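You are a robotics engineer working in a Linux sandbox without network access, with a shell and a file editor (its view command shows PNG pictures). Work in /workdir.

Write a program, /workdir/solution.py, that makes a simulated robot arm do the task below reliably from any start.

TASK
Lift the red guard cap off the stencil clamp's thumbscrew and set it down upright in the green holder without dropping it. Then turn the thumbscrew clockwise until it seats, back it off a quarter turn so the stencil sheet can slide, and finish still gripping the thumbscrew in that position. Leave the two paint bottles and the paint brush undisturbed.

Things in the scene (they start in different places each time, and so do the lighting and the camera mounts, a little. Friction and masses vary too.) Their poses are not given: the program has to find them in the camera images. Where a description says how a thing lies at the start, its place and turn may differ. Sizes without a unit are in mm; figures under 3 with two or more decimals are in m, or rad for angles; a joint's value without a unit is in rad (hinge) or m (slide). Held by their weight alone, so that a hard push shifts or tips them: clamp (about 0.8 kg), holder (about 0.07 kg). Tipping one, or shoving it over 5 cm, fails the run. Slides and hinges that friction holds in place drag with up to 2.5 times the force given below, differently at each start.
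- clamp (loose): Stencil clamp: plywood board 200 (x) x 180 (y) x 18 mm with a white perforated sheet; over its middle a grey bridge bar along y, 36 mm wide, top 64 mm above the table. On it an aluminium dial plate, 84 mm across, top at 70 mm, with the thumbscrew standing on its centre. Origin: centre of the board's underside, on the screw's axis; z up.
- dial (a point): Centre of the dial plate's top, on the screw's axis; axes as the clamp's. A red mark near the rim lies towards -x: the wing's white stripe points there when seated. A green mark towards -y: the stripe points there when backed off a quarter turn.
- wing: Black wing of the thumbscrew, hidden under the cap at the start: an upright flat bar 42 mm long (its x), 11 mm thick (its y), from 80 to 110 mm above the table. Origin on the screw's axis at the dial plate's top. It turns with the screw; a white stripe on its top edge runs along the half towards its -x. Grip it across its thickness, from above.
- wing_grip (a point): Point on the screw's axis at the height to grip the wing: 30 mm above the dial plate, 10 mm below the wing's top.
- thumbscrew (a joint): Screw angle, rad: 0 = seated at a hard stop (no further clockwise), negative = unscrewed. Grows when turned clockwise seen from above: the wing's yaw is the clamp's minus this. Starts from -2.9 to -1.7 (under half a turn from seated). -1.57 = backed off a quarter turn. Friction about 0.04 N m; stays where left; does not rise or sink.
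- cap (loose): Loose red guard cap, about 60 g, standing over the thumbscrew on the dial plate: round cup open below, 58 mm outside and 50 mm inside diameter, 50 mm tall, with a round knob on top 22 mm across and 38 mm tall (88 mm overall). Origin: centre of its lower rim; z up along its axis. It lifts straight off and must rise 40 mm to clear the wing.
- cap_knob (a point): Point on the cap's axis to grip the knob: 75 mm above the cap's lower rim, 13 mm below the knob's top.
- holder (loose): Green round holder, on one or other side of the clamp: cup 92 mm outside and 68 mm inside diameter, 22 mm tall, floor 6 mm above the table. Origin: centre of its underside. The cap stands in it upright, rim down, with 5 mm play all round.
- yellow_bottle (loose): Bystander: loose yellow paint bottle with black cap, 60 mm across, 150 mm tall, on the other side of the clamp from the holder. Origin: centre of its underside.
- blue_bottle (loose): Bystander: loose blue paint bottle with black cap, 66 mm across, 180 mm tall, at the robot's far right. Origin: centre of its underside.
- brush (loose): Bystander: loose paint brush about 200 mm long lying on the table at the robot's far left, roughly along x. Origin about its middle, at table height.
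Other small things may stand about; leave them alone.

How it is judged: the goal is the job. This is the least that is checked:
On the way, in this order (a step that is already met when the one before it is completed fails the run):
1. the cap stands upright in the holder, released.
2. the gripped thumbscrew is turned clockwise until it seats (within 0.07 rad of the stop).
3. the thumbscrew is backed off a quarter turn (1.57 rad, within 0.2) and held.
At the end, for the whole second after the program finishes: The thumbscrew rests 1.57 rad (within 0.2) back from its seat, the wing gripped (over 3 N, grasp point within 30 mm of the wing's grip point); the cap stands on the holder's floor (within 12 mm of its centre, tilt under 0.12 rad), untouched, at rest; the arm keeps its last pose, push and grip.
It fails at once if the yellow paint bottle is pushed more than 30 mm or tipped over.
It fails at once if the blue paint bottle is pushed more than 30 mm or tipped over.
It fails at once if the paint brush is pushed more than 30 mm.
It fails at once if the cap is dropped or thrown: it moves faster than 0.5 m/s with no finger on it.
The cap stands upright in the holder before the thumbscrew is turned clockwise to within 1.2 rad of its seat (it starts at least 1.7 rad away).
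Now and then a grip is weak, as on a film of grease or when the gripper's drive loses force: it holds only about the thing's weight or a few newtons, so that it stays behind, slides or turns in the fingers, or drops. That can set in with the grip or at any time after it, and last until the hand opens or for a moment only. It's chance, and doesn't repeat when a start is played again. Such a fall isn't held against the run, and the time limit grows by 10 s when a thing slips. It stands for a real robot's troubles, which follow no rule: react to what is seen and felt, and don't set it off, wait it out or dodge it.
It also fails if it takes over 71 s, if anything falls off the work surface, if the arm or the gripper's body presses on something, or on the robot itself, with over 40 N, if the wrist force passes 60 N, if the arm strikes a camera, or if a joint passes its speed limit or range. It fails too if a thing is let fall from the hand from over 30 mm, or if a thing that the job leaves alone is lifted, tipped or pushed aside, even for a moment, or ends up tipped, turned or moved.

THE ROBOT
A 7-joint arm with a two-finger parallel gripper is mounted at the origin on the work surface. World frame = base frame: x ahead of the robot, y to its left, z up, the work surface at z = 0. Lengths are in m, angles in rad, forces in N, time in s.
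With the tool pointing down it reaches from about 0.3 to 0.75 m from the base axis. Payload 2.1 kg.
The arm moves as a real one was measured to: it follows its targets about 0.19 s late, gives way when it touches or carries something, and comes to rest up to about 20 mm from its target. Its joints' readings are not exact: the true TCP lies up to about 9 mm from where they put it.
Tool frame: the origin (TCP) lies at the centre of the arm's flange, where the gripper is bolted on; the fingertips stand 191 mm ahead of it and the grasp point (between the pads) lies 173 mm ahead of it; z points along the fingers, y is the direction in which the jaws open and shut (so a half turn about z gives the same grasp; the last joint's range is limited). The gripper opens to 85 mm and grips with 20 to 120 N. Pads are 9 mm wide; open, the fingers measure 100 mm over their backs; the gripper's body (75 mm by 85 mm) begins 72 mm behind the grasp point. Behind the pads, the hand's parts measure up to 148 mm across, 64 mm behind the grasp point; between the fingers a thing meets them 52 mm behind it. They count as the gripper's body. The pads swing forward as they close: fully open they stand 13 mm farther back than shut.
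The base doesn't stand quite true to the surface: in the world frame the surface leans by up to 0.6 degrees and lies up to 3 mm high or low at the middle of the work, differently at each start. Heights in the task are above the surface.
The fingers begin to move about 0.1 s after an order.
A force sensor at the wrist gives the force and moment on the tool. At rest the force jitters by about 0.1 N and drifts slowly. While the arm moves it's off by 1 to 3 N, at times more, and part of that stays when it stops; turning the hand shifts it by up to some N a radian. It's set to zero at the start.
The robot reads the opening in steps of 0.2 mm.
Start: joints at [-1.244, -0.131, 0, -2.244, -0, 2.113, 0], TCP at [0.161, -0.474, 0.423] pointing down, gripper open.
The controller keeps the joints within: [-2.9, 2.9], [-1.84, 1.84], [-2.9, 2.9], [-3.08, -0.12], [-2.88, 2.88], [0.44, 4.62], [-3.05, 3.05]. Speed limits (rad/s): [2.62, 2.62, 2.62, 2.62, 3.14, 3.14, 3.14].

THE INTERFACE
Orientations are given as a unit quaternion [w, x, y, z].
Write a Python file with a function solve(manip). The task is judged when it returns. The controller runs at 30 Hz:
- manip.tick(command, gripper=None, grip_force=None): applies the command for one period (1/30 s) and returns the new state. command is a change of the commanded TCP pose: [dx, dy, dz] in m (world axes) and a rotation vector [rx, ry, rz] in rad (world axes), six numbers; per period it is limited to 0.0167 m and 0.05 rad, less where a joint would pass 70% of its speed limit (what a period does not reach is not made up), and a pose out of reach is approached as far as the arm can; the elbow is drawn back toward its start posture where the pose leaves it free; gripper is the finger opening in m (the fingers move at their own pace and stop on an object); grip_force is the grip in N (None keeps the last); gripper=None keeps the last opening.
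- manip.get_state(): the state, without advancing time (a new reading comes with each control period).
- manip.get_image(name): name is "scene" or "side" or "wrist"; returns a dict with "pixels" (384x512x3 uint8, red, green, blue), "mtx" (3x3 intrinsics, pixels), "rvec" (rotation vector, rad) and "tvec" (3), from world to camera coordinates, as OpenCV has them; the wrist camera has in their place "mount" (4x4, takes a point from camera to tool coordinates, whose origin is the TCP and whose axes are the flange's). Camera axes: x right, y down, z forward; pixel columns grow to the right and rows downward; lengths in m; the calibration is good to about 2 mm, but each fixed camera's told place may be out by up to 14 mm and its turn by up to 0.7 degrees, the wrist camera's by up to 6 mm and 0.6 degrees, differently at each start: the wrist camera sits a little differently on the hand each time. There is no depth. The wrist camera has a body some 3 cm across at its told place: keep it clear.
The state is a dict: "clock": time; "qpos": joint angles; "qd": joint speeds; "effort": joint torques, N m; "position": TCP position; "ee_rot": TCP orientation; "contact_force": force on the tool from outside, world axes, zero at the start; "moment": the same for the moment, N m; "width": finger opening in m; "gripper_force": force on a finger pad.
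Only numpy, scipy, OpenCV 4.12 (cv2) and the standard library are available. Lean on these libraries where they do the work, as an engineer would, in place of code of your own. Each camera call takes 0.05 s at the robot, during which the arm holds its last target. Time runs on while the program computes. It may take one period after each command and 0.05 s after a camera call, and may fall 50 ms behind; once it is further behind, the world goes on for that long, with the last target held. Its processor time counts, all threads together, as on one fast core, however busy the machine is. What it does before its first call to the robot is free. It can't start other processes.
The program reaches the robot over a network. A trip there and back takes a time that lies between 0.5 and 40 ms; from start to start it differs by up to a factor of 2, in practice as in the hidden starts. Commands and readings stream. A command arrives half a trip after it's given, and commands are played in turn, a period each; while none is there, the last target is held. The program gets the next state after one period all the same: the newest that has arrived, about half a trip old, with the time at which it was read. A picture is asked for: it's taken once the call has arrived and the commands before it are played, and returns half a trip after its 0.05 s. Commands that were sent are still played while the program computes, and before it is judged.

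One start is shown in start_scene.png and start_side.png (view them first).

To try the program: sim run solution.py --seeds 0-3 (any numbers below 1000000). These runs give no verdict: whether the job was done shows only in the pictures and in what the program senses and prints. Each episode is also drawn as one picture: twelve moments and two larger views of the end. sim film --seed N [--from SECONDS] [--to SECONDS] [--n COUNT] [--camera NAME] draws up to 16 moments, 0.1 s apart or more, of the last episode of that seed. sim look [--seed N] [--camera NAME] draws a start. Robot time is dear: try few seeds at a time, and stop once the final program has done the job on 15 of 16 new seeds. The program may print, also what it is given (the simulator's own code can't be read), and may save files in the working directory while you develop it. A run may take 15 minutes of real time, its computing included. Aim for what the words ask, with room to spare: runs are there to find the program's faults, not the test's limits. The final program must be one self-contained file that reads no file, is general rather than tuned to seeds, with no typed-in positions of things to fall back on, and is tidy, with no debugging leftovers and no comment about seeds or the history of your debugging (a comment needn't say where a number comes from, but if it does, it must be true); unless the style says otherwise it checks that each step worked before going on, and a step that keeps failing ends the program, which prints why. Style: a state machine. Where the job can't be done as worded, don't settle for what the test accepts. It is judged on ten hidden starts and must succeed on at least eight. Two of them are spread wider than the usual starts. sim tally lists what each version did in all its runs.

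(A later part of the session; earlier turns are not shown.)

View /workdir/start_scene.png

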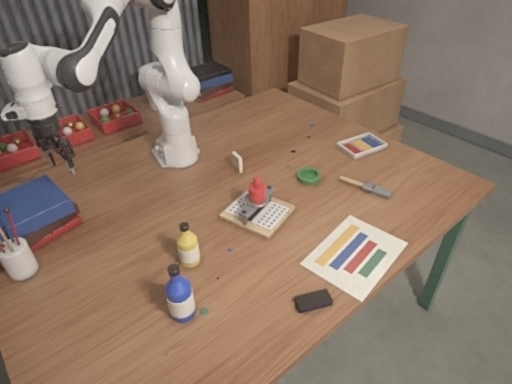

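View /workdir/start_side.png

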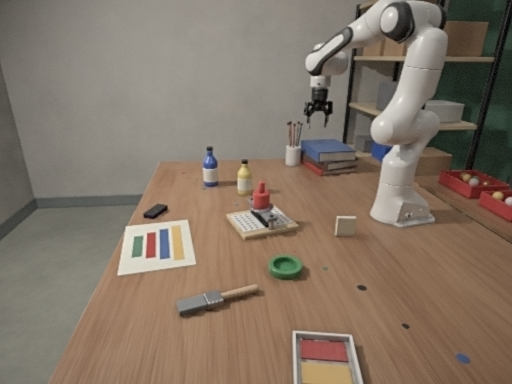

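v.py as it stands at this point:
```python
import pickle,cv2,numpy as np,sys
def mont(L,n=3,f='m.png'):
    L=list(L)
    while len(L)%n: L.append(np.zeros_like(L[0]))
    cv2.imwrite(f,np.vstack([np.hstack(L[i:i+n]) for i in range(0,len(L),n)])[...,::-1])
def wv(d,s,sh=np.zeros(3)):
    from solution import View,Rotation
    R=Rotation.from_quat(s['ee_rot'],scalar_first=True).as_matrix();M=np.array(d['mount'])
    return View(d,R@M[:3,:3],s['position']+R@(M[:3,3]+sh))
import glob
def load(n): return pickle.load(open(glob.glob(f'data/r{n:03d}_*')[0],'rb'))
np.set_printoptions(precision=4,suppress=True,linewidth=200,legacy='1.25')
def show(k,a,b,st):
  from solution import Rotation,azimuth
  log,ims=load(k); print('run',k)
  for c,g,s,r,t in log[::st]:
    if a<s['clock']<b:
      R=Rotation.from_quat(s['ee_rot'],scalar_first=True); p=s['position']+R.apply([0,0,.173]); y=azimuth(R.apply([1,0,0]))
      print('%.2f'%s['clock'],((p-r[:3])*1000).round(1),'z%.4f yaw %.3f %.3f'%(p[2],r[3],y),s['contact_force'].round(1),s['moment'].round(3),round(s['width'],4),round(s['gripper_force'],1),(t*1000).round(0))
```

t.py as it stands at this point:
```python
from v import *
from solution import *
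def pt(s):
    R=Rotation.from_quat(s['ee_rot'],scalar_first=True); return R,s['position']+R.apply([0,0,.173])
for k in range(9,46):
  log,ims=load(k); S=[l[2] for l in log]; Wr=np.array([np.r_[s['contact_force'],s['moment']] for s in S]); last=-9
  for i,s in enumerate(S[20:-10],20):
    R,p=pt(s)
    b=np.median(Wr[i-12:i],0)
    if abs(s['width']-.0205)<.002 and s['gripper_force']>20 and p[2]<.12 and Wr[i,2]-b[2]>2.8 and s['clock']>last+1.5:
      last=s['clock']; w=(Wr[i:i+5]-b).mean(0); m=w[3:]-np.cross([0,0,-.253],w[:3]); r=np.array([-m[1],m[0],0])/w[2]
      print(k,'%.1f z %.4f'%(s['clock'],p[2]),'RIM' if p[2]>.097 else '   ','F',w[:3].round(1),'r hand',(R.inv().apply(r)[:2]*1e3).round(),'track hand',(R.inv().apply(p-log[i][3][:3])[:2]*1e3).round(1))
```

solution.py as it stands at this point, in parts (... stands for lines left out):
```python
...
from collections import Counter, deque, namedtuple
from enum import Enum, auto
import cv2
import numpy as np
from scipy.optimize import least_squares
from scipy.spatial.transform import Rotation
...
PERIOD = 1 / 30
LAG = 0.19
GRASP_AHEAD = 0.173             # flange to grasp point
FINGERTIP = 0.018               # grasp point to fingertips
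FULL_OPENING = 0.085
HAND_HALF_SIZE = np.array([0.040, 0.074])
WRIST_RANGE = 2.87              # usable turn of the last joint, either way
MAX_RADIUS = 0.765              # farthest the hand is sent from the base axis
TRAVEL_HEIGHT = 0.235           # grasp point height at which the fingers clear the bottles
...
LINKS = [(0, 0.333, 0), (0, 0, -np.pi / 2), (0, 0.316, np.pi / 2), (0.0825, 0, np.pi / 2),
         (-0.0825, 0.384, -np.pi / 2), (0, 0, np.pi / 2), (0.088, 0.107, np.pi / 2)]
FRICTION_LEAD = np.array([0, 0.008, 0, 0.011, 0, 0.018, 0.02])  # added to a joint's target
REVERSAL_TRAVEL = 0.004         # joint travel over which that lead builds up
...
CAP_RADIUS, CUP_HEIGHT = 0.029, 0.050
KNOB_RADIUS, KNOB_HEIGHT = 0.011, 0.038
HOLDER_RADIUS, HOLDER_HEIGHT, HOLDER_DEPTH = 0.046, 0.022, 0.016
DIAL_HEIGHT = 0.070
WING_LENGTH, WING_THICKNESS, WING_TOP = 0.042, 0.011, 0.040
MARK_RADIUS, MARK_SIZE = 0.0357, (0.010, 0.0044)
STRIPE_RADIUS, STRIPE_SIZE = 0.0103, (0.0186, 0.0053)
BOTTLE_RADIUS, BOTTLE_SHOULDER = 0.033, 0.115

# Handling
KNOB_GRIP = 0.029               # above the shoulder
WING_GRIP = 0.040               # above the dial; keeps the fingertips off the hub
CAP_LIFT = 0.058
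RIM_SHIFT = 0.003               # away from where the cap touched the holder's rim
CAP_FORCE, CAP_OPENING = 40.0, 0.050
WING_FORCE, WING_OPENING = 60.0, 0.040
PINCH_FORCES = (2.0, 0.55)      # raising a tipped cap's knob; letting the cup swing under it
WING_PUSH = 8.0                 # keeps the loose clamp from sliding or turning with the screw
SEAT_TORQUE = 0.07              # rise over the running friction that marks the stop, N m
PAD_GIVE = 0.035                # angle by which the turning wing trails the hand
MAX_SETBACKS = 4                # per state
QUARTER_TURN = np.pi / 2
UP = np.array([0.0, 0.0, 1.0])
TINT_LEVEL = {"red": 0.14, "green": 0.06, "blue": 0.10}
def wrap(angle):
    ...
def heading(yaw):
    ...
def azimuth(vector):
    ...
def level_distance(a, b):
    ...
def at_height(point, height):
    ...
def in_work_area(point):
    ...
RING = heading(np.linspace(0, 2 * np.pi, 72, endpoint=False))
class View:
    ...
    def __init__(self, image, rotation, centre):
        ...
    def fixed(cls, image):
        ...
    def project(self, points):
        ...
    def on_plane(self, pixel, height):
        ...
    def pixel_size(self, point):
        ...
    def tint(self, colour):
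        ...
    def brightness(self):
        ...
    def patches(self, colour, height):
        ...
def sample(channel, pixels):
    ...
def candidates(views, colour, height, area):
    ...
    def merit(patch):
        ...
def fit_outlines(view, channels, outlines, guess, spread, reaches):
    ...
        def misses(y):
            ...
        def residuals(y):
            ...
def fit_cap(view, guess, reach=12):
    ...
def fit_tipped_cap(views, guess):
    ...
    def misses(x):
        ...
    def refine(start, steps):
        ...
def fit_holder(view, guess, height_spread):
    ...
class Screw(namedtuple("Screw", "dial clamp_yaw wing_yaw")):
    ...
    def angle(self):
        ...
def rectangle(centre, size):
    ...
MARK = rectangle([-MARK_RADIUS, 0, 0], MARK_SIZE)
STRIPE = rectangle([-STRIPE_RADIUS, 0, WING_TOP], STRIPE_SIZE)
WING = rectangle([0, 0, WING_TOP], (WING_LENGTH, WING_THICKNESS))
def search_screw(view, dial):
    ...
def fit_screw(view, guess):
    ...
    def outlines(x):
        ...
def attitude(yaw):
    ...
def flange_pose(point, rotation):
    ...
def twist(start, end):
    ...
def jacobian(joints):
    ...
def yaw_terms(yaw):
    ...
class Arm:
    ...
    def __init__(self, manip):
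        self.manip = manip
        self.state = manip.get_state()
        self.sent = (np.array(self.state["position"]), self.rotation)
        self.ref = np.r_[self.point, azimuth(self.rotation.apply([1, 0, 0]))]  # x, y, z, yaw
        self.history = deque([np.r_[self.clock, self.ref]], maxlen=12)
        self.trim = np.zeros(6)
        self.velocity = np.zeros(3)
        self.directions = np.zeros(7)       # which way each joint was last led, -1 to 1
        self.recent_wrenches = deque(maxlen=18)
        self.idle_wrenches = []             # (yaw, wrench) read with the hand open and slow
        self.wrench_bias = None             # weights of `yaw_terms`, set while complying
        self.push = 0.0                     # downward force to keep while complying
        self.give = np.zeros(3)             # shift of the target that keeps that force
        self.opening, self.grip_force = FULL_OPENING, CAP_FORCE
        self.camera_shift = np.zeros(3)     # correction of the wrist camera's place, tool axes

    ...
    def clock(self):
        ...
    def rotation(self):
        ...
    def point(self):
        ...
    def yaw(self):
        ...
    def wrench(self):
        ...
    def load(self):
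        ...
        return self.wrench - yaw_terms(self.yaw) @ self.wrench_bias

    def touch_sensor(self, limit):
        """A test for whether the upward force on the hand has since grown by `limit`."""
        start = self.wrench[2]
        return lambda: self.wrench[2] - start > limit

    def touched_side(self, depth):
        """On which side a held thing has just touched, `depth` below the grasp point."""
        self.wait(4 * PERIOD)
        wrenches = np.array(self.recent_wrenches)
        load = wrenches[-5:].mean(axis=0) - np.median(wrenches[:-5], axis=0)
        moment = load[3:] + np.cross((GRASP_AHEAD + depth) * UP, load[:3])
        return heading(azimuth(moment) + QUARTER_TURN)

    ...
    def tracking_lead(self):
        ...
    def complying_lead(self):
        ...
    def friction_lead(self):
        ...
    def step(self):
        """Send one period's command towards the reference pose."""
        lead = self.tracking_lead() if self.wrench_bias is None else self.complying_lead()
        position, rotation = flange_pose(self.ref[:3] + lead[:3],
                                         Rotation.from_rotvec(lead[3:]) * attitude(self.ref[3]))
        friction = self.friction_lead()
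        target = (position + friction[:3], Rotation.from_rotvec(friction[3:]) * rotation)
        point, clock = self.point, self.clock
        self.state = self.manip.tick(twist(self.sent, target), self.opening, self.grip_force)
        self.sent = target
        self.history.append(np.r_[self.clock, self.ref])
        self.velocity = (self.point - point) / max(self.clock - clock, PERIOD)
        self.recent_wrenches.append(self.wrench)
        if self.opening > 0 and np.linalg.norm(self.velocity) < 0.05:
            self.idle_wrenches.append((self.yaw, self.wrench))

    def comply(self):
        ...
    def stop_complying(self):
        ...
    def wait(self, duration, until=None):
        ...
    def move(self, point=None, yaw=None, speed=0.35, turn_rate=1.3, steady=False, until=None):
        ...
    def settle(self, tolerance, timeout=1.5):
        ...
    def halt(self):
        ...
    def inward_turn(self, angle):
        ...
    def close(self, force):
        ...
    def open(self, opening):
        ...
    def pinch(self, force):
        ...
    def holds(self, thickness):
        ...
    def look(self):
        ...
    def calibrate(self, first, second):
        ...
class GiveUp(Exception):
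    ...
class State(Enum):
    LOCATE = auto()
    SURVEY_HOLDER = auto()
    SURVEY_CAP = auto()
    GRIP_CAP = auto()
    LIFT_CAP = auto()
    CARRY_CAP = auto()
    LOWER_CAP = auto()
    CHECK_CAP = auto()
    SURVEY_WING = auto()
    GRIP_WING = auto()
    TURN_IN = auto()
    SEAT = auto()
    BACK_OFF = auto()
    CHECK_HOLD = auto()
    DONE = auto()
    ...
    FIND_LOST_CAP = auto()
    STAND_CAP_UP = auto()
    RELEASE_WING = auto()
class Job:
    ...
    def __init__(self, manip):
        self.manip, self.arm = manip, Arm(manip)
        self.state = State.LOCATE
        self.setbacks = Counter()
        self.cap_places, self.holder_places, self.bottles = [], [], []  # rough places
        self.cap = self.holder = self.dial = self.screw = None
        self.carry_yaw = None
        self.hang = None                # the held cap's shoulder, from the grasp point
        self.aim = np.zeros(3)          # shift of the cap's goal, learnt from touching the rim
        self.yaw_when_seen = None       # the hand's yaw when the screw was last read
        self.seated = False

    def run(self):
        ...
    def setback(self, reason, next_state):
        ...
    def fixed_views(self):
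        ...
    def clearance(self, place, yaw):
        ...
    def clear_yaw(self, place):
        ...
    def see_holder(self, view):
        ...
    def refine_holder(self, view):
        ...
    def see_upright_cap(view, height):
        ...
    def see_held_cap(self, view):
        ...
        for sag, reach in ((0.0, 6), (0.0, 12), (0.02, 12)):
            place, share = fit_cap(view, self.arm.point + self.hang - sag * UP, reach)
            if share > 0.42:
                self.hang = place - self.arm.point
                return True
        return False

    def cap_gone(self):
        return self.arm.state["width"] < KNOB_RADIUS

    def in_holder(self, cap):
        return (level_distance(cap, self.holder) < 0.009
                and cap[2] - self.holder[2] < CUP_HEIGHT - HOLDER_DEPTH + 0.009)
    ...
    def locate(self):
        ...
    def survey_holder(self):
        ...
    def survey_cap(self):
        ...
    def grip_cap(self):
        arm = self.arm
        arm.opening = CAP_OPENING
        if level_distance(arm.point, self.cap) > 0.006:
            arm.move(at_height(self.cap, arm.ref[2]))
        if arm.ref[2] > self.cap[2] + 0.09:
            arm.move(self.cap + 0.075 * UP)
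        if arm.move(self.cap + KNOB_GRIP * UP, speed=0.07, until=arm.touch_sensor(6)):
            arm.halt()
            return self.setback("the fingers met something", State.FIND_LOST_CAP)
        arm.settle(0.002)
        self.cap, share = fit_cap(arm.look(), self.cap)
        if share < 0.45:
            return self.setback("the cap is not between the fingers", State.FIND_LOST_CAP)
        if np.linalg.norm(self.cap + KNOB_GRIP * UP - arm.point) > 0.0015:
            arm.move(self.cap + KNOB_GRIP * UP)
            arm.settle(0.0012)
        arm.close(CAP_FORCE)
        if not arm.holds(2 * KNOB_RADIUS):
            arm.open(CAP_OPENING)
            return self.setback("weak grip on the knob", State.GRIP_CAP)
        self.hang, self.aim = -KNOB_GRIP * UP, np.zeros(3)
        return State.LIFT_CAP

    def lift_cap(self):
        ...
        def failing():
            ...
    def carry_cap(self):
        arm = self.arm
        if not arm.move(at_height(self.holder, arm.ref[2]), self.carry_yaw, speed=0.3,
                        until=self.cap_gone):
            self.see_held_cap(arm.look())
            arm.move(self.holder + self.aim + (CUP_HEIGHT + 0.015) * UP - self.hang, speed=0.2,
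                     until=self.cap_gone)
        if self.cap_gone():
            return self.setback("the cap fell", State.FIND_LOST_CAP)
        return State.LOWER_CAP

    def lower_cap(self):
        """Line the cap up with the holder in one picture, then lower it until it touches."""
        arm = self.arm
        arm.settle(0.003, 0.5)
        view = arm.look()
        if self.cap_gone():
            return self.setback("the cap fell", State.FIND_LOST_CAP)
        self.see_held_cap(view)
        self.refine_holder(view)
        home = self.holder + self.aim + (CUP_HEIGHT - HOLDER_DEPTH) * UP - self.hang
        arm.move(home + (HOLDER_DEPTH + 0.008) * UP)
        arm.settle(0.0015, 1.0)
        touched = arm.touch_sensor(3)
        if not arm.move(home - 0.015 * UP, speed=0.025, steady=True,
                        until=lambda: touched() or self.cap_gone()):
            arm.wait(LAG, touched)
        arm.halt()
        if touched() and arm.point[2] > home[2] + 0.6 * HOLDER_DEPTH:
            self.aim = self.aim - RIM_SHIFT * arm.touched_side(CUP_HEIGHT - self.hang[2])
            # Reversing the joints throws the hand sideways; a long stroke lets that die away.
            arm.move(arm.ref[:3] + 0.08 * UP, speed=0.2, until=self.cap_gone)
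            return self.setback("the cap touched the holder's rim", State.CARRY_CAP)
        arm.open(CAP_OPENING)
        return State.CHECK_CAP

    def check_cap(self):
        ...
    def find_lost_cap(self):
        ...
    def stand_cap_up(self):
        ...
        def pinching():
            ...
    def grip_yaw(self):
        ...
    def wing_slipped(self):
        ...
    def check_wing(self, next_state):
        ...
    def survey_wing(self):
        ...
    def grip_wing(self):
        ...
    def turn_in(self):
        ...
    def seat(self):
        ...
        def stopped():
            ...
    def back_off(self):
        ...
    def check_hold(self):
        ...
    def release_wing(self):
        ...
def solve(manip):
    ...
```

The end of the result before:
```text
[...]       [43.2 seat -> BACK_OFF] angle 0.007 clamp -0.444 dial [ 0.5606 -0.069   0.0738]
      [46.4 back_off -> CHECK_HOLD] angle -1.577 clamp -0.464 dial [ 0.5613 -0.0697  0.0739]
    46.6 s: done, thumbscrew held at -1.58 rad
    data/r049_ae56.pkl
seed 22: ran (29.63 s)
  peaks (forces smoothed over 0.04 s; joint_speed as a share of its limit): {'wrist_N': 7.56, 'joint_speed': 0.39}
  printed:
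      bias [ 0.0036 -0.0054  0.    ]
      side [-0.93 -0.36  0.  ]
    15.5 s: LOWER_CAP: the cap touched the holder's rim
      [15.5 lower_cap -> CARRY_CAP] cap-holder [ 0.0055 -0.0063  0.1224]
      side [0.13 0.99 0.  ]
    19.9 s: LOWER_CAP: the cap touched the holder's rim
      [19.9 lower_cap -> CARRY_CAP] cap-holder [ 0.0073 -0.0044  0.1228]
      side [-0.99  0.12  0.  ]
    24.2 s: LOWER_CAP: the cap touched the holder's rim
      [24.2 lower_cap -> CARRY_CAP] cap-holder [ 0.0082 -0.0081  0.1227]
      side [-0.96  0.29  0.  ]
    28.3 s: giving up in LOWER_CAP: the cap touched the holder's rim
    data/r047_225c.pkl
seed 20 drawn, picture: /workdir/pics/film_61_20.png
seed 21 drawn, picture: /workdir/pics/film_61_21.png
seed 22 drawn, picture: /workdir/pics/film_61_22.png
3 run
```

```bash
cd /workdir; cat > t.py <<'E'
from v import *
from solution import *
def pt(s):
    R=Rotation.from_quat(s['ee_rot'],scalar_first=True); return R,s['position']+R.apply([0,0,.173])
for k in (47,49):
  log,ims=load(k); S=[l[2] for l in log]; Wr=np.array([np.r_[s['contact_force'],s['moment']] for s in S]); last=-9
  for i,s in enumerate(S[20:-10],20):
    R,p=pt(s)
    b=np.median(Wr[i-12:i],0)
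    if abs(s['width']-.0205)<.002 and s['gripper_force']>20 and .097<p[2]<.12 and Wr[i,2]-b[2]>2.8 and s['clock']>last+1.5:
      last=s['clock']; print(k,last)
      for j in range(i-2,i+10):
        w=Wr[j]-b; m=w[3:]-np.cross([0,0,-.253],w[:3]); print('   ',(pt(S[j])[1]*1e3).round(1),w[:3].round(1),w[3:].round(2),(np.array([-m[1],m[0]])/max(w[2],1)*1e3).round())
E
python3 t.py
```

```text
47 14.4583
    [ 545.7 -258.5   99.2] [ 0.1 -0.2 -0.2] [0. 0. 0.] [-15.  52.]
    [ 545.8 -258.5   98.2] [ 0.  -0.1 -0.1] [-0.01  0.   -0.01] [-15.  29.]
    [ 545.9 -258.4   97.6] [-1.6  1.2  8. ] [ 0.25  0.67 -0.01] [-33.  -7.]
    [ 546.1 -258.6   97.6] [-0.4  1.   5.1] [ 0.14  0.24 -0.01] [-28. -21.]
    [ 546.3 -258.7   97.7] [-1.1  0.7  4.3] [ 0.14  0.29 -0.02] [-2. -8.]
    [ 546.4 -258.7   97.7] [-0.7  0.5  4. ] [ 0.16  0.22 -0.01] [-12.   9.]
    [ 546.4 -258.7   97.8] [-0.7  0.8  4. ] [ 0.16  0.22 -0.01] [-10.  -8.]
    [ 546.4 -258.7   97.7] [-0.6  0.6  4.3] [ 0.15  0.25 -0.01] [-25.  -1.]
    [ 546.4 -258.7   97.7] [-0.7  0.7  4.1] [ 0.13  0.26 -0.01] [-22. -10.]
    [ 546.4 -258.7   97.7] [-0.7  0.8  4.3] [ 0.16  0.25 -0.01] [-18.  -9.]
    [ 546.4 -258.8   97.8] [-0.8  0.6  3.9] [ 0.16  0.22 -0.  ] [-4. -2.]
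    [ 546.4 -258.8   97.8] [-0.5  0.5  2.7] [ 0.11  0.17 -0.  ] [-17. -11.]
47 18.8583
    [ 549.6 -259.2   99.8] [0.1 0.1 0.4] [0. 0. 0.] [-18. -33.]
    [ 549.6 -259.2   98.8] [ 0.2 -0.  -0.4] [-0.01  0.   -0.  ] [-40.  -5.]
    [ 549.6 -259.1   97.8] [-3.9  3.3 14.6] [1.03 0.88 0.02] [ 8. 13.]
    [ 549.9 -259.    97.8] [ 0.1 -0.1  1. ] [ 0.07 -0.03 -0.  ] [-2. 95.]
    [ 550.1 -259.    97.8] [-1.3  0.6  4.1] [ 0.15  0.33 -0.  ] [-0. -1.]
    [ 550.2 -259.    97.8] [-0.9  0.2  3.2] [-0.02  0.26 -0.01] [ -5. -20.]
    [ 550.2 -259.    97.7] [-0.9  0.4  3.2] [ 0.06  0.25 -0.01] [ -6. -13.]
    [ 550.2 -259.    97.8] [-1.1  0.7  3.3] [ 0.13  0.2  -0.  ] [ 22. -14.]
    [ 550.2 -259.    97.7] [-1.   0.5  3.2] [ 0.08  0.23 -0.01] [  7. -17.]
    [ 550.2 -259.    97.7] [-1.   0.4  3.2] [ 0.09  0.24 -0.01] [-0. -5.]
    [ 550.2 -259.    97.7] [-1.1  0.4  3. ] [ 0.09  0.19 -0.  ] [27. -1.]
    [ 550.2 -259.    97.8] [-0.6 -0.   1.4] [-0.01  0.11 -0.  ] [29. -3.]
47 23.125
    [ 547.2 -261.4   99.6] [ 0.2 -0.4 -0.4] [-0.    0.    0.01] [-53.  94.]
    [ 547.2 -261.4   98.6] [ 0.3  0.1 -0.6] [0.   0.01 0.  ] [-74. -16.]
    [ 547.2 -261.3   97.8] [-3.9  4.3 15. ] [ 1.29  1.11 -0.01] [-8. 14.]
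    [ 547.6 -261.1   97.9] [-0.5  0.1  2. ] [-0.01  0.11 -0.02] [ 12. -20.]
    [ 547.7 -261.1   97.8] [-1.2  0.5  3.4] [-0.    0.4  -0.03] [-30. -35.]
    [ 547.7 -261.1   97.8] [-0.9  0.4  3.3] [ 0.09  0.3  -0.02] [-22.  -6.]
    [ 547.7 -261.2   97.9] [-1.   0.5  3.3] [ 0.13  0.26 -0.02] [-4.  1.]
    [ 547.8 -261.2   97.9] [-0.7  0.6  3.5] [ 0.15  0.27 -0.02] [-25.  -3.]
    [ 547.7 -261.2   97.9] [-0.8  0.6  3.5] [ 0.13  0.29 -0.01] [-23.  -7.]
    [ 547.7 -261.2   97.9] [-0.8  0.6  3.6] [ 0.13  0.28 -0.01] [-21.  -6.]
    [ 547.7 -261.2   97.9] [-0.7  0.6  3.3] [ 0.13  0.27 -0.02] [-27.  -7.]
    [ 547.8 -261.2   97.9] [-0.5  0.2  1.8] [ 0.03  0.19 -0.01] [-32. -18.]
47 27.3
    [ 550.  -261.9  100.4] [ 0.  -0.4 -0.7] [-0. -0. -0.] [ 1. 99.]
    [ 549.9 -261.8   99.1] [-0.   0.1 -0.1] [0. 0. 0.] [ -2. -14.]
    [ 549.8 -261.8   97.9] [-0.8  2.5  9.2] [0.76 0.31 0.  ] [-11.  14.]
    [ 550.  -261.8   97.9] [1.3 0.4 1.8] [ 0.05  0.05 -0.  ] [-208.  -25.]
    [ 550.3 -261.9   97.9] [-0.5  0.7  4.5] [ 0.3   0.26 -0.02] [-29.  28.]
    [ 550.4 -262.    97.9] [-0.4  0.   2.9] [ 0.07  0.24 -0.01] [-51.  24.]
    [ 550.4 -261.9   97.9] [-0.5  0.3  3.1] [ 0.08  0.26 -0.01] [-42.  -0.]
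    [ 550.4 -262.    97.9] [-0.5  0.1  3. ] [ 0.12  0.23 -0.02] [-37.  33.]
    [ 550.3 -262.    97.9] [-0.5  0.1  3.1] [ 0.08  0.26 -0.01] [-46.  15.]
    [ 550.4 -262.    97.9] [-0.5  0.2  2.9] [ 0.09  0.24 -0.02] [-41.  15.]
    [ 550.4 -262.    97.9] [-0.5  0.1  3.1] [ 0.09  0.24 -0.01] [-35.  24.]
    [ 550.4 -262.    98. ] [-0.3  0.   1.9] [ 0.04  0.19 -0.01] [-61.  14.]
49 16.0583
    [579.  189.9 104.3] [-0.6  0.  -0.6] [-0.  0.  0.] [144.  -4.]
    [579.  189.8 103.2] [-0.2 -0.2 -0.1] [-0.    0.   -0.01] [43. 43.]
    [579.4 189.8 102.4] [-1.4 -0.4 10.1] [-0.17  0.9  -0.01] [-55.  -7.]
    [579.5 190.  102.5] [-1.  -0.4  6.2] [-0.18  0.48  0.  ] [-37. -11.]
    [579.6 190.  102.6] [-1.  -0.6  6.3] [-0.19  0.54 -0.  ] [-48.  -9.]
    [579.6 190.  102.6] [-1.1 -0.7  5.8] [-0.22  0.53  0.  ] [-42.  -5.]
    [579.6 190.  102.6] [-1.3 -0.6  4.6] [-0.25  0.57  0.  ] [-53. -19.]
    [579.6 190.  102.7] [-1.  -0.8  4.7] [-0.23  0.51  0.02] [-54.  -6.]
    [579.6 190.  102.6] [-1.2 -0.8  4.6] [-0.27  0.51 -0.  ] [-42. -14.]
    [579.6 190.  102.7] [-1.2 -0.9  4.7] [-0.27  0.51  0.  ] [-43. -12.]
    [579.6 190.  102.7] [-1.  -0.9  4.2] [-0.26  0.5   0.01] [-55.  -8.]
    [579.7 190.  102.8] [-0.4 -0.4  1.9] [-0.14  0.25  0.01] [-75. -20.]
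49 20.3583
    [581.1 190.5 105.2] [-0.  -0.   0.4] [-0.01 -0.    0.  ] [ 7. -4.]
    [581.2 190.5 104. ] [ 0.   0.1 -0.2] [-0. -0. -0.] [-10. -30.]
    [581.3 190.5 102.8] [-0.3  0.3  3.8] [ 0.14  0.14 -0.  ] [-14.  16.]
    [581.7 190.9 102.4] [-1.9 -0.1  7.9] [-0.25  0.71 -0.02] [-29. -29.]
    [581.6 191.1 102.4] [-0.9 -0.6  6.1] [-0.41  0.43 -0.01] [-34. -40.]
    [581.7 191.1 102.4] [-1.4 -0.7  5.8] [-0.39  0.49 -0.02] [-22. -37.]
    [581.8 191.  102.5] [-1.2 -0.7  4. ] [-0.3   0.44 -0.01] [-35. -33.]
    [581.8 190.8 102.6] [-1.3 -0.4  4.1] [-0.13  0.55 -0.02] [-52.  -8.]
    [581.9 190.8 102.6] [-1.5 -0.2  3.9] [-0.11  0.56 -0.02] [-49. -15.]
    [581.9 190.9 102.6] [-1.2 -0.2  3.4] [-0.16  0.46 -0.02] [-45. -28.]
    [582.  190.9 102.7] [-1.1 -0.6  2.8] [-0.18  0.35 -0.02] [-25. -12.]
    [582.1 190.9 102.8] [-0.5 -0.5  0.9] [-0.11  0.14 -0.  ] [-11.   9.]
```

```bash
cd /workdir; cat > t.py <<'E'
from v import *
from solution import *
def pt(s):
    R=Rotation.from_quat(s['ee_rot'],scalar_first=True); return R,s['position']+R.apply([0,0,.173])
for k in range(9,50):
  log,ims=load(k); S=[l[2] for l in log]; Wr=np.array([np.r_[s['contact_force'],s['moment']] for s in S]); last=-9
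  for i,s in enumerate(S[20:-10],20):
    R,p=pt(s)
    b=np.median(Wr[i-12:i],0)
    if abs(s['width']-.0205)<.002 and s['gripper_force']>20 and p[2]<.12 and Wr[i,2]-b[2]>2.8 and s['clock']>last+1.5:
      last=s['clock']; w=(Wr[i:i+5]-b).mean(0); m=w[3:]-np.cross([0,0,-.253],w[:3]); r=np.array([-m[1],m[0],0])/w[2]
      A=Rotation.from_euler('z',-azimuth(p))
      print(k,'%.1f z %.4f'%(s['clock'],p[2]),'RIM' if p[2]>.097 else '   ','F',A.apply(w[:3]).round(1),'r radial,tang',(A.apply(r)[:2]*1e3).round(),'tilt',A.apply(R.apply(UP))[:2].round(3))
log,ims=load(47); mont([cv2.resize(d['pixels'][100:300,160:360],None,fx=2.5,fy=2.5) for n,d,s in ims if n=='wrist' and pt(s)[1][2]<.14])
E
python3 t.py
```

View /workdir/m.png

```text
9 16.8 z 0.0865     F [-1.5  0.2  4. ] r radial,tang [2. 2.] tilt [-0.     0.003]
10 18.4 z 0.0840     F [-1.8 -0.1  5.3] r radial,tang [ 5. -9.] tilt [ 0.001 -0.001]
11 16.3 z 0.0979 RIM F [-0.9 -0.3  4.5] r radial,tang [-36. -11.] tilt [ 0.002 -0.009]
11 20.1 z 0.0826     F [-0.4  0.1  2.5] r radial,tang [-23. -13.] tilt [-0.005  0.001]
12 16.4 z 0.0866     F [-1.1  0.1  3.5] r radial,tang [ -9. -15.] tilt [0.    0.005]
13 17.6 z 0.0830     F [-0.8 -0.1  2.4] r radial,tang [ 6. 17.] tilt [ 0.001 -0.003]
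14 18.1 z 0.0844     F [-0.8 -0.4  3.7] r radial,tang [-19.  11.] tilt [ 0.    -0.005]
15 18.7 z 0.0841     F [-1.3 -0.1  4.5] r radial,tang [-8. 22.] tilt [ 0.    -0.001]
20 16.1 z 0.0922     F [-0.7  0.2  3.8] r radial,tang [-31. -21.] tilt [0.001 0.004]
21 15.5 z 0.0832     F [-0.5  0.1  4.7] r radial,tang [-49.  -6.] tilt [0.001 0.004]
22 19.0 z 0.0902     F [-0.9 -0.3  3.6] r radial,tang [8. 0.] tilt [ 0.    -0.004]
23 18.1 z 0.0835     F [-1.  -0.   2.4] r radial,tang [ 22. -25.] tilt [0.    0.004]
24 16.1 z 0.0875     F [-0.4  0.3  3.5] r radial,tang [-40.  -2.] tilt [0.    0.004]
25 19.0 z 0.0919     F [-1.5 -0.2  4.4] r radial,tang [-13.  -4.] tilt [ 0.    -0.003]
26 19.0 z 0.0909     F [-1.4 -0.3  4.4] r radial,tang [0. 5.] tilt [ 0.    -0.003]
27 17.1 z 0.0889     F [-0.7  0.2  3.1] r radial,tang [-28. -21.] tilt [0.001 0.005]
31 42.9 z 0.0925     F [-1.6 -0.2  4.3] r radial,tang [ 2. 17.] tilt [ 0.    -0.001]
36 41.6 z 0.0821     F [-0.8  0.3  4.3] r radial,tang [-21.  -2.] tilt [-0.001 -0.003]
37 40.3 z 0.0920     F [-1.1  0.1  3.6] r radial,tang [12. -3.] tilt [0.    0.005]
38 43.4 z 0.1052 RIM F [-0.5 -0.1  3.1] r radial,tang [-40.  -2.] tilt [-0.01  -0.006]
38 45.0 z 0.1048 RIM F [-0.2 -0.1  5.6] r radial,tang [-54.  19.] tilt [-0.018 -0.006]
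38 47.1 z 0.0901     F [-0.7  0.2  2.5] r radial,tang [ 10. -22.] tilt [-0.002 -0.001]
39 39.2 z 0.0889     F [-0.8  0.2  4. ] r radial,tang [-8.  4.] tilt [0.    0.001]
40 17.0 z 0.0927     F [-0.9  0.4  3. ] r radial,tang [-13. -36.] tilt [0.001 0.003]
41 17.2 z 0.0873     F [-1.  -0.2  4. ] r radial,tang [-3.  8.] tilt [ 0.    -0.003]
42 18.5 z 0.1029 RIM F [-0.9 -0.1  4.2] r radial,tang [-27.   2.] tilt [ 0.    -0.006]
42 20.1 z 0.1030 RIM F [-1.   0.6  5.2] r radial,tang [  4. -15.] tilt [-0.013 -0.002]
42 21.8 z 0.1026 RIM F [-0.1  0.4  2.9] r radial,tang [-22. -19.] tilt [-0.007 -0.001]
42 23.4 z 0.1027 RIM F [-0.2  0.6  2.7] r radial,tang [-36. -20.] tilt [-0.009 -0.   ]
42 25.0 z 0.1030 RIM F [0.1 0.1 2.9] r radial,tang [  0. -24.] tilt [-0.007 -0.001]
42 28.1 z 0.1029 RIM F [ 0.3 -0.1  2.9] r radial,tang [  3. -41.] tilt [-0.005  0.   ]
43 31.0 z 0.0896     F [-1.   0.3  3.1] r radial,tang [-11. -13.] tilt [ 0. -0.]
44 19.2 z 0.1029 RIM F [-0.5  0.2  1.6] r radial,tang [  1. -35.] tilt [ 0.    -0.006]
44 20.9 z 0.1031 RIM F [-1.  -0.1  2.8] r radial,tang [13. 22.] tilt [-0.013 -0.001]
44 22.6 z 0.1022 RIM F [ 0.4 -0.1  1.9] r radial,tang [-73.  -3.] tilt [-0.007 -0.001]
44 24.2 z 0.1023 RIM F [-0.1  0.3  4.8] r radial,tang [-60.  -9.] tilt [-0.011  0.001]
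44 26.0 z 0.1028 RIM F [0.  0.2 3.2] r radial,tang [-59. -19.] tilt [-0.008 -0.   ]
44 29.1 z 0.1028 RIM F [0.4 0.2 3. ] r radial,tang [  1. -32.] tilt [-0.006 -0.001]
45 19.0 z 0.0870     F [-1.4 -0.4  5.4] r radial,tang [-14.  19.] tilt [-0.001 -0.   ]
46 19.2 z 0.1029 RIM F [-0.5  0.2  1.7] r radial,tang [  1. -33.] tilt [ 0.    -0.006]
46 23.7 z 0.0881     F [-1.2 -0.   3.5] r radial,tang [-5. -3.] tilt [-0.001 -0.   ]
47 14.5 z 0.0976 RIM F [-1.2  0.4  5.1] r radial,tang [-15. -16.] tilt [0.    0.008]
47 18.9 z 0.0978 RIM F [-1.6  0.2  5.2] r radial,tang [-0.  8.] tilt [-0.002 -0.003]
47 23.1 z 0.0978 RIM F [-1.9  0.4  5.4] r radial,tang [-10.  -3.] tilt [-0.003 -0.001]
47 27.3 z 0.0979 RIM F [-0.5  0.6  4.3] r radial,tang [-42.  -6.] tilt [-0.004 -0.   ]
48 18.5 z 0.0910     F [-0.9 -0.1  3.9] r radial,tang [-28.   4.] tilt [ 0.001 -0.002]
49 16.1 z 0.1024 RIM F [-1.3 -0.2  6.6] r radial,tang [-48.   6.] tilt [ 0.002 -0.009]
49 20.4 z 0.1028 RIM F [-1.2  0.   5.5] r radial,tang [-35. -17.] tilt [ 0.001 -0.   ]
49 25.3 z 0.0868     F [-1.3  0.1  2.9] r radial,tang [ 3. -5.] tilt [0.    0.001]
```

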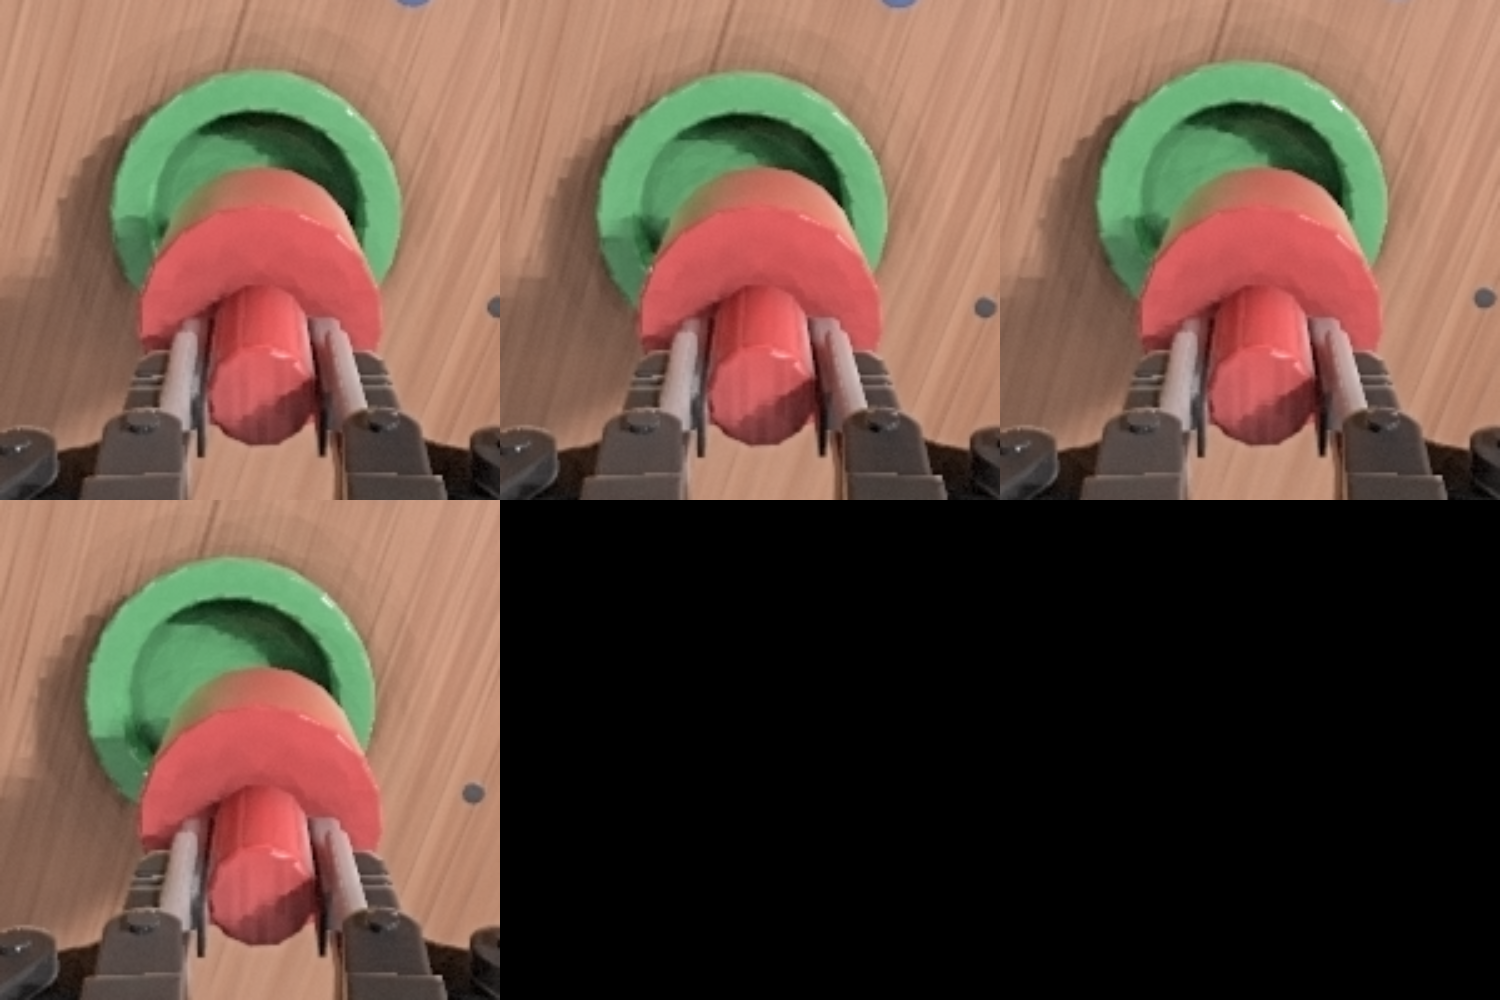

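```bash
cd /workdir; python3 - <<'E'
s=open('solution.py').read()
def rep(a,b):
    global s
    assert s.count(a)==1,a
    s=s.replace(a,b)
rep('''        self.recent_wrenches = deque(maxlen=18)
''','')
rep('''        self.recent_wrenches.append(self.wrench)
''','')
a=s.index('    def touched_side'); b=s.index('    # Control\n'); s=s[:a]+s[b:]
rep('''        self.aim = np.zeros(3)          # shift of the cap's goal, learnt from touching the rim
''','''        self.rim_touches = 0            # since the cap was last gripped
''')
rep("self.hang, self.aim = -KNOB_GRIP * UP, np.zeros(3)","self.hang, self.rim_touches = -KNOB_GRIP * UP, 0")
rep('''arm.move(self.holder + self.aim + (CUP_HEIGHT + 0.015) * UP - self.hang, speed=0.2,
                     until=self.cap_gone)''','''arm.move(self.set_down_point() + (HOLDER_DEPTH + 0.015) * UP, speed=0.2,
                     until=self.cap_gone)''')
rep('''home = self.holder + self.aim + (CUP_HEIGHT - HOLDER_DEPTH) * UP - self.hang''','home = self.set_down_point()')
rep('''            self.aim = self.aim - RIM_SHIFT * arm.touched_side(CUP_HEIGHT - self.hang[2])
''','''            self.rim_touches += 1
''')
rep('''RIM_SHIFT = 0.003               # away from where the cap touched the holder's rim
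''','''RIM_SEARCH = (0.0, -0.003, 0.003, -0.006)   # shifts of successive tries to set the cap down
''')
rep('''    def cap_gone(self):''','''    def set_down_point(self):
        """Where the grasp point is when the held cap stands in the holder.

        After a touch on the rim it shifts along the hand's x, where the aim is least sure: the
        camera looks at a slant that way, and the cap can pivot that way between the pads.
        """
        shift = RIM_SEARCH[self.rim_touches] * heading(self.carry_yaw)
        return self.holder + (CUP_HEIGHT - HOLDER_DEPTH) * UP - self.hang + shift

    def cap_gone(self):''')
open('solution.py','w').write(s)
E
awk 'length>100' solution.py
cat > inj3.py <<'E'

_sp = Job.set_down_point
def _g(self):
    b = 0.0065 * (1 if int(self.dial[0]*1e4) % 2 else -1); print('  bias', b)
    return _sp(self) + b * heading(self.carry_yaw)
Job.set_down_point = _g
E
cat solution.py trace.py.txt rec.py > dev.py; sim run dev.py --seeds 101; cat solution.py trace.py.txt inj3.py rec.py > dev2.py; sim run dev2.py --seeds 21-22
```

```text
seed 101: ran (46.93 s)
  peaks (forces smoothed over 0.04 s; joint_speed as a share of its limit): {'wrist_N': 9.25, 'joint_speed': 0.5}
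  printed:
    20.1 s: LOWER_CAP: the cap touched the holder's rim
      [20.1 lower_cap -> CARRY_CAP] cap-holder [0.0022 0.0005 0.1249]
      [23.9 lower_cap -> CHECK_CAP] cap-holder [-0.0009  0.0029  0.0337]
      [38.2 grip_wing -> TURN_IN] angle -1.910 clamp 0.140 dial [ 0.6773 -0.077   0.0729]
      [40.8 turn_in -> SEAT] angle -0.108 clamp 0.163 dial [ 0.6768 -0.0758  0.0729]
      [42.2 seat -> BACK_OFF] angle 0.027 clamp 0.169 dial [ 0.6769 -0.0758  0.0729]
      [45.4 back_off -> CHECK_HOLD] angle -1.617 clamp 0.147 dial [ 0.6769 -0.0765  0.0729]
    45.6 s: done, thumbscrew held at -1.62 rad
    data/r050_2385.pkl
seed 101 drawn, picture: /workdir/pics/film_62_101.png
1 run
seed 21: ran (39.05 s)
  peaks (forces smoothed over 0.04 s; joint_speed as a share of its limit): {'wrist_N': 7.42, 'joint_speed': 0.54}
  printed:
      bias -0.0065
      bias -0.0065
      [16.9 lower_cap -> CHECK_CAP] cap-holder [-0.0031  0.0062  0.0325]
      [29.9 grip_wing -> TURN_IN] angle -2.669 clamp -0.477 dial [ 0.5614 -0.0701  0.0737]
      [33.5 turn_in -> SEAT] angle -0.027 clamp -0.452 dial [ 0.5608 -0.0691  0.0737]
      [34.3 seat -> BACK_OFF] angle 0.026 clamp -0.456 dial [ 0.5608 -0.069   0.0738]
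      [37.5 back_off -> CHECK_HOLD] angle -1.596 clamp -0.465 dial [ 0.5613 -0.0695  0.0739]
    37.8 s: done, thumbscrew held at -1.60 rad
    data/r051_ae56.pkl
seed 22: ran (41.23 s)
  peaks (forces smoothed over 0.04 s; joint_speed as a share of its limit): {'wrist_N': 7.82, 'joint_speed': 0.41}
  printed:
    9.9 s: LIFT_CAP: the cap slipped and was set back
      [9.9 lift_cap -> GRIP_CAP] 
      bias 0.0065
      bias 0.0065
      [19.6 lower_cap -> CHECK_CAP] cap-holder [ 0.0007 -0.0058  0.0324]
      [32.6 grip_wing -> TURN_IN] angle -2.154 clamp 0.215 dial [ 0.5998 -0.0125  0.0663]
      [35.6 turn_in -> SEAT] angle -0.046 clamp 0.226 dial [ 0.5994 -0.012   0.0664]
      [36.5 seat -> BACK_OFF] angle 0.017 clamp 0.231 dial [ 0.5994 -0.0119  0.0665]
      [39.7 back_off -> CHECK_HOLD] angle -1.579 clamp 0.217 dial [ 0.5997 -0.012   0.0667]
    39.9 s: done, thumbscrew held at -1.58 rad
    data/r052_225c.pkl
seed 21 drawn, picture: /workdir/pics/film_64_21.png
seed 22 drawn, picture: /workdir/pics/film_64_22.png
2 run
```

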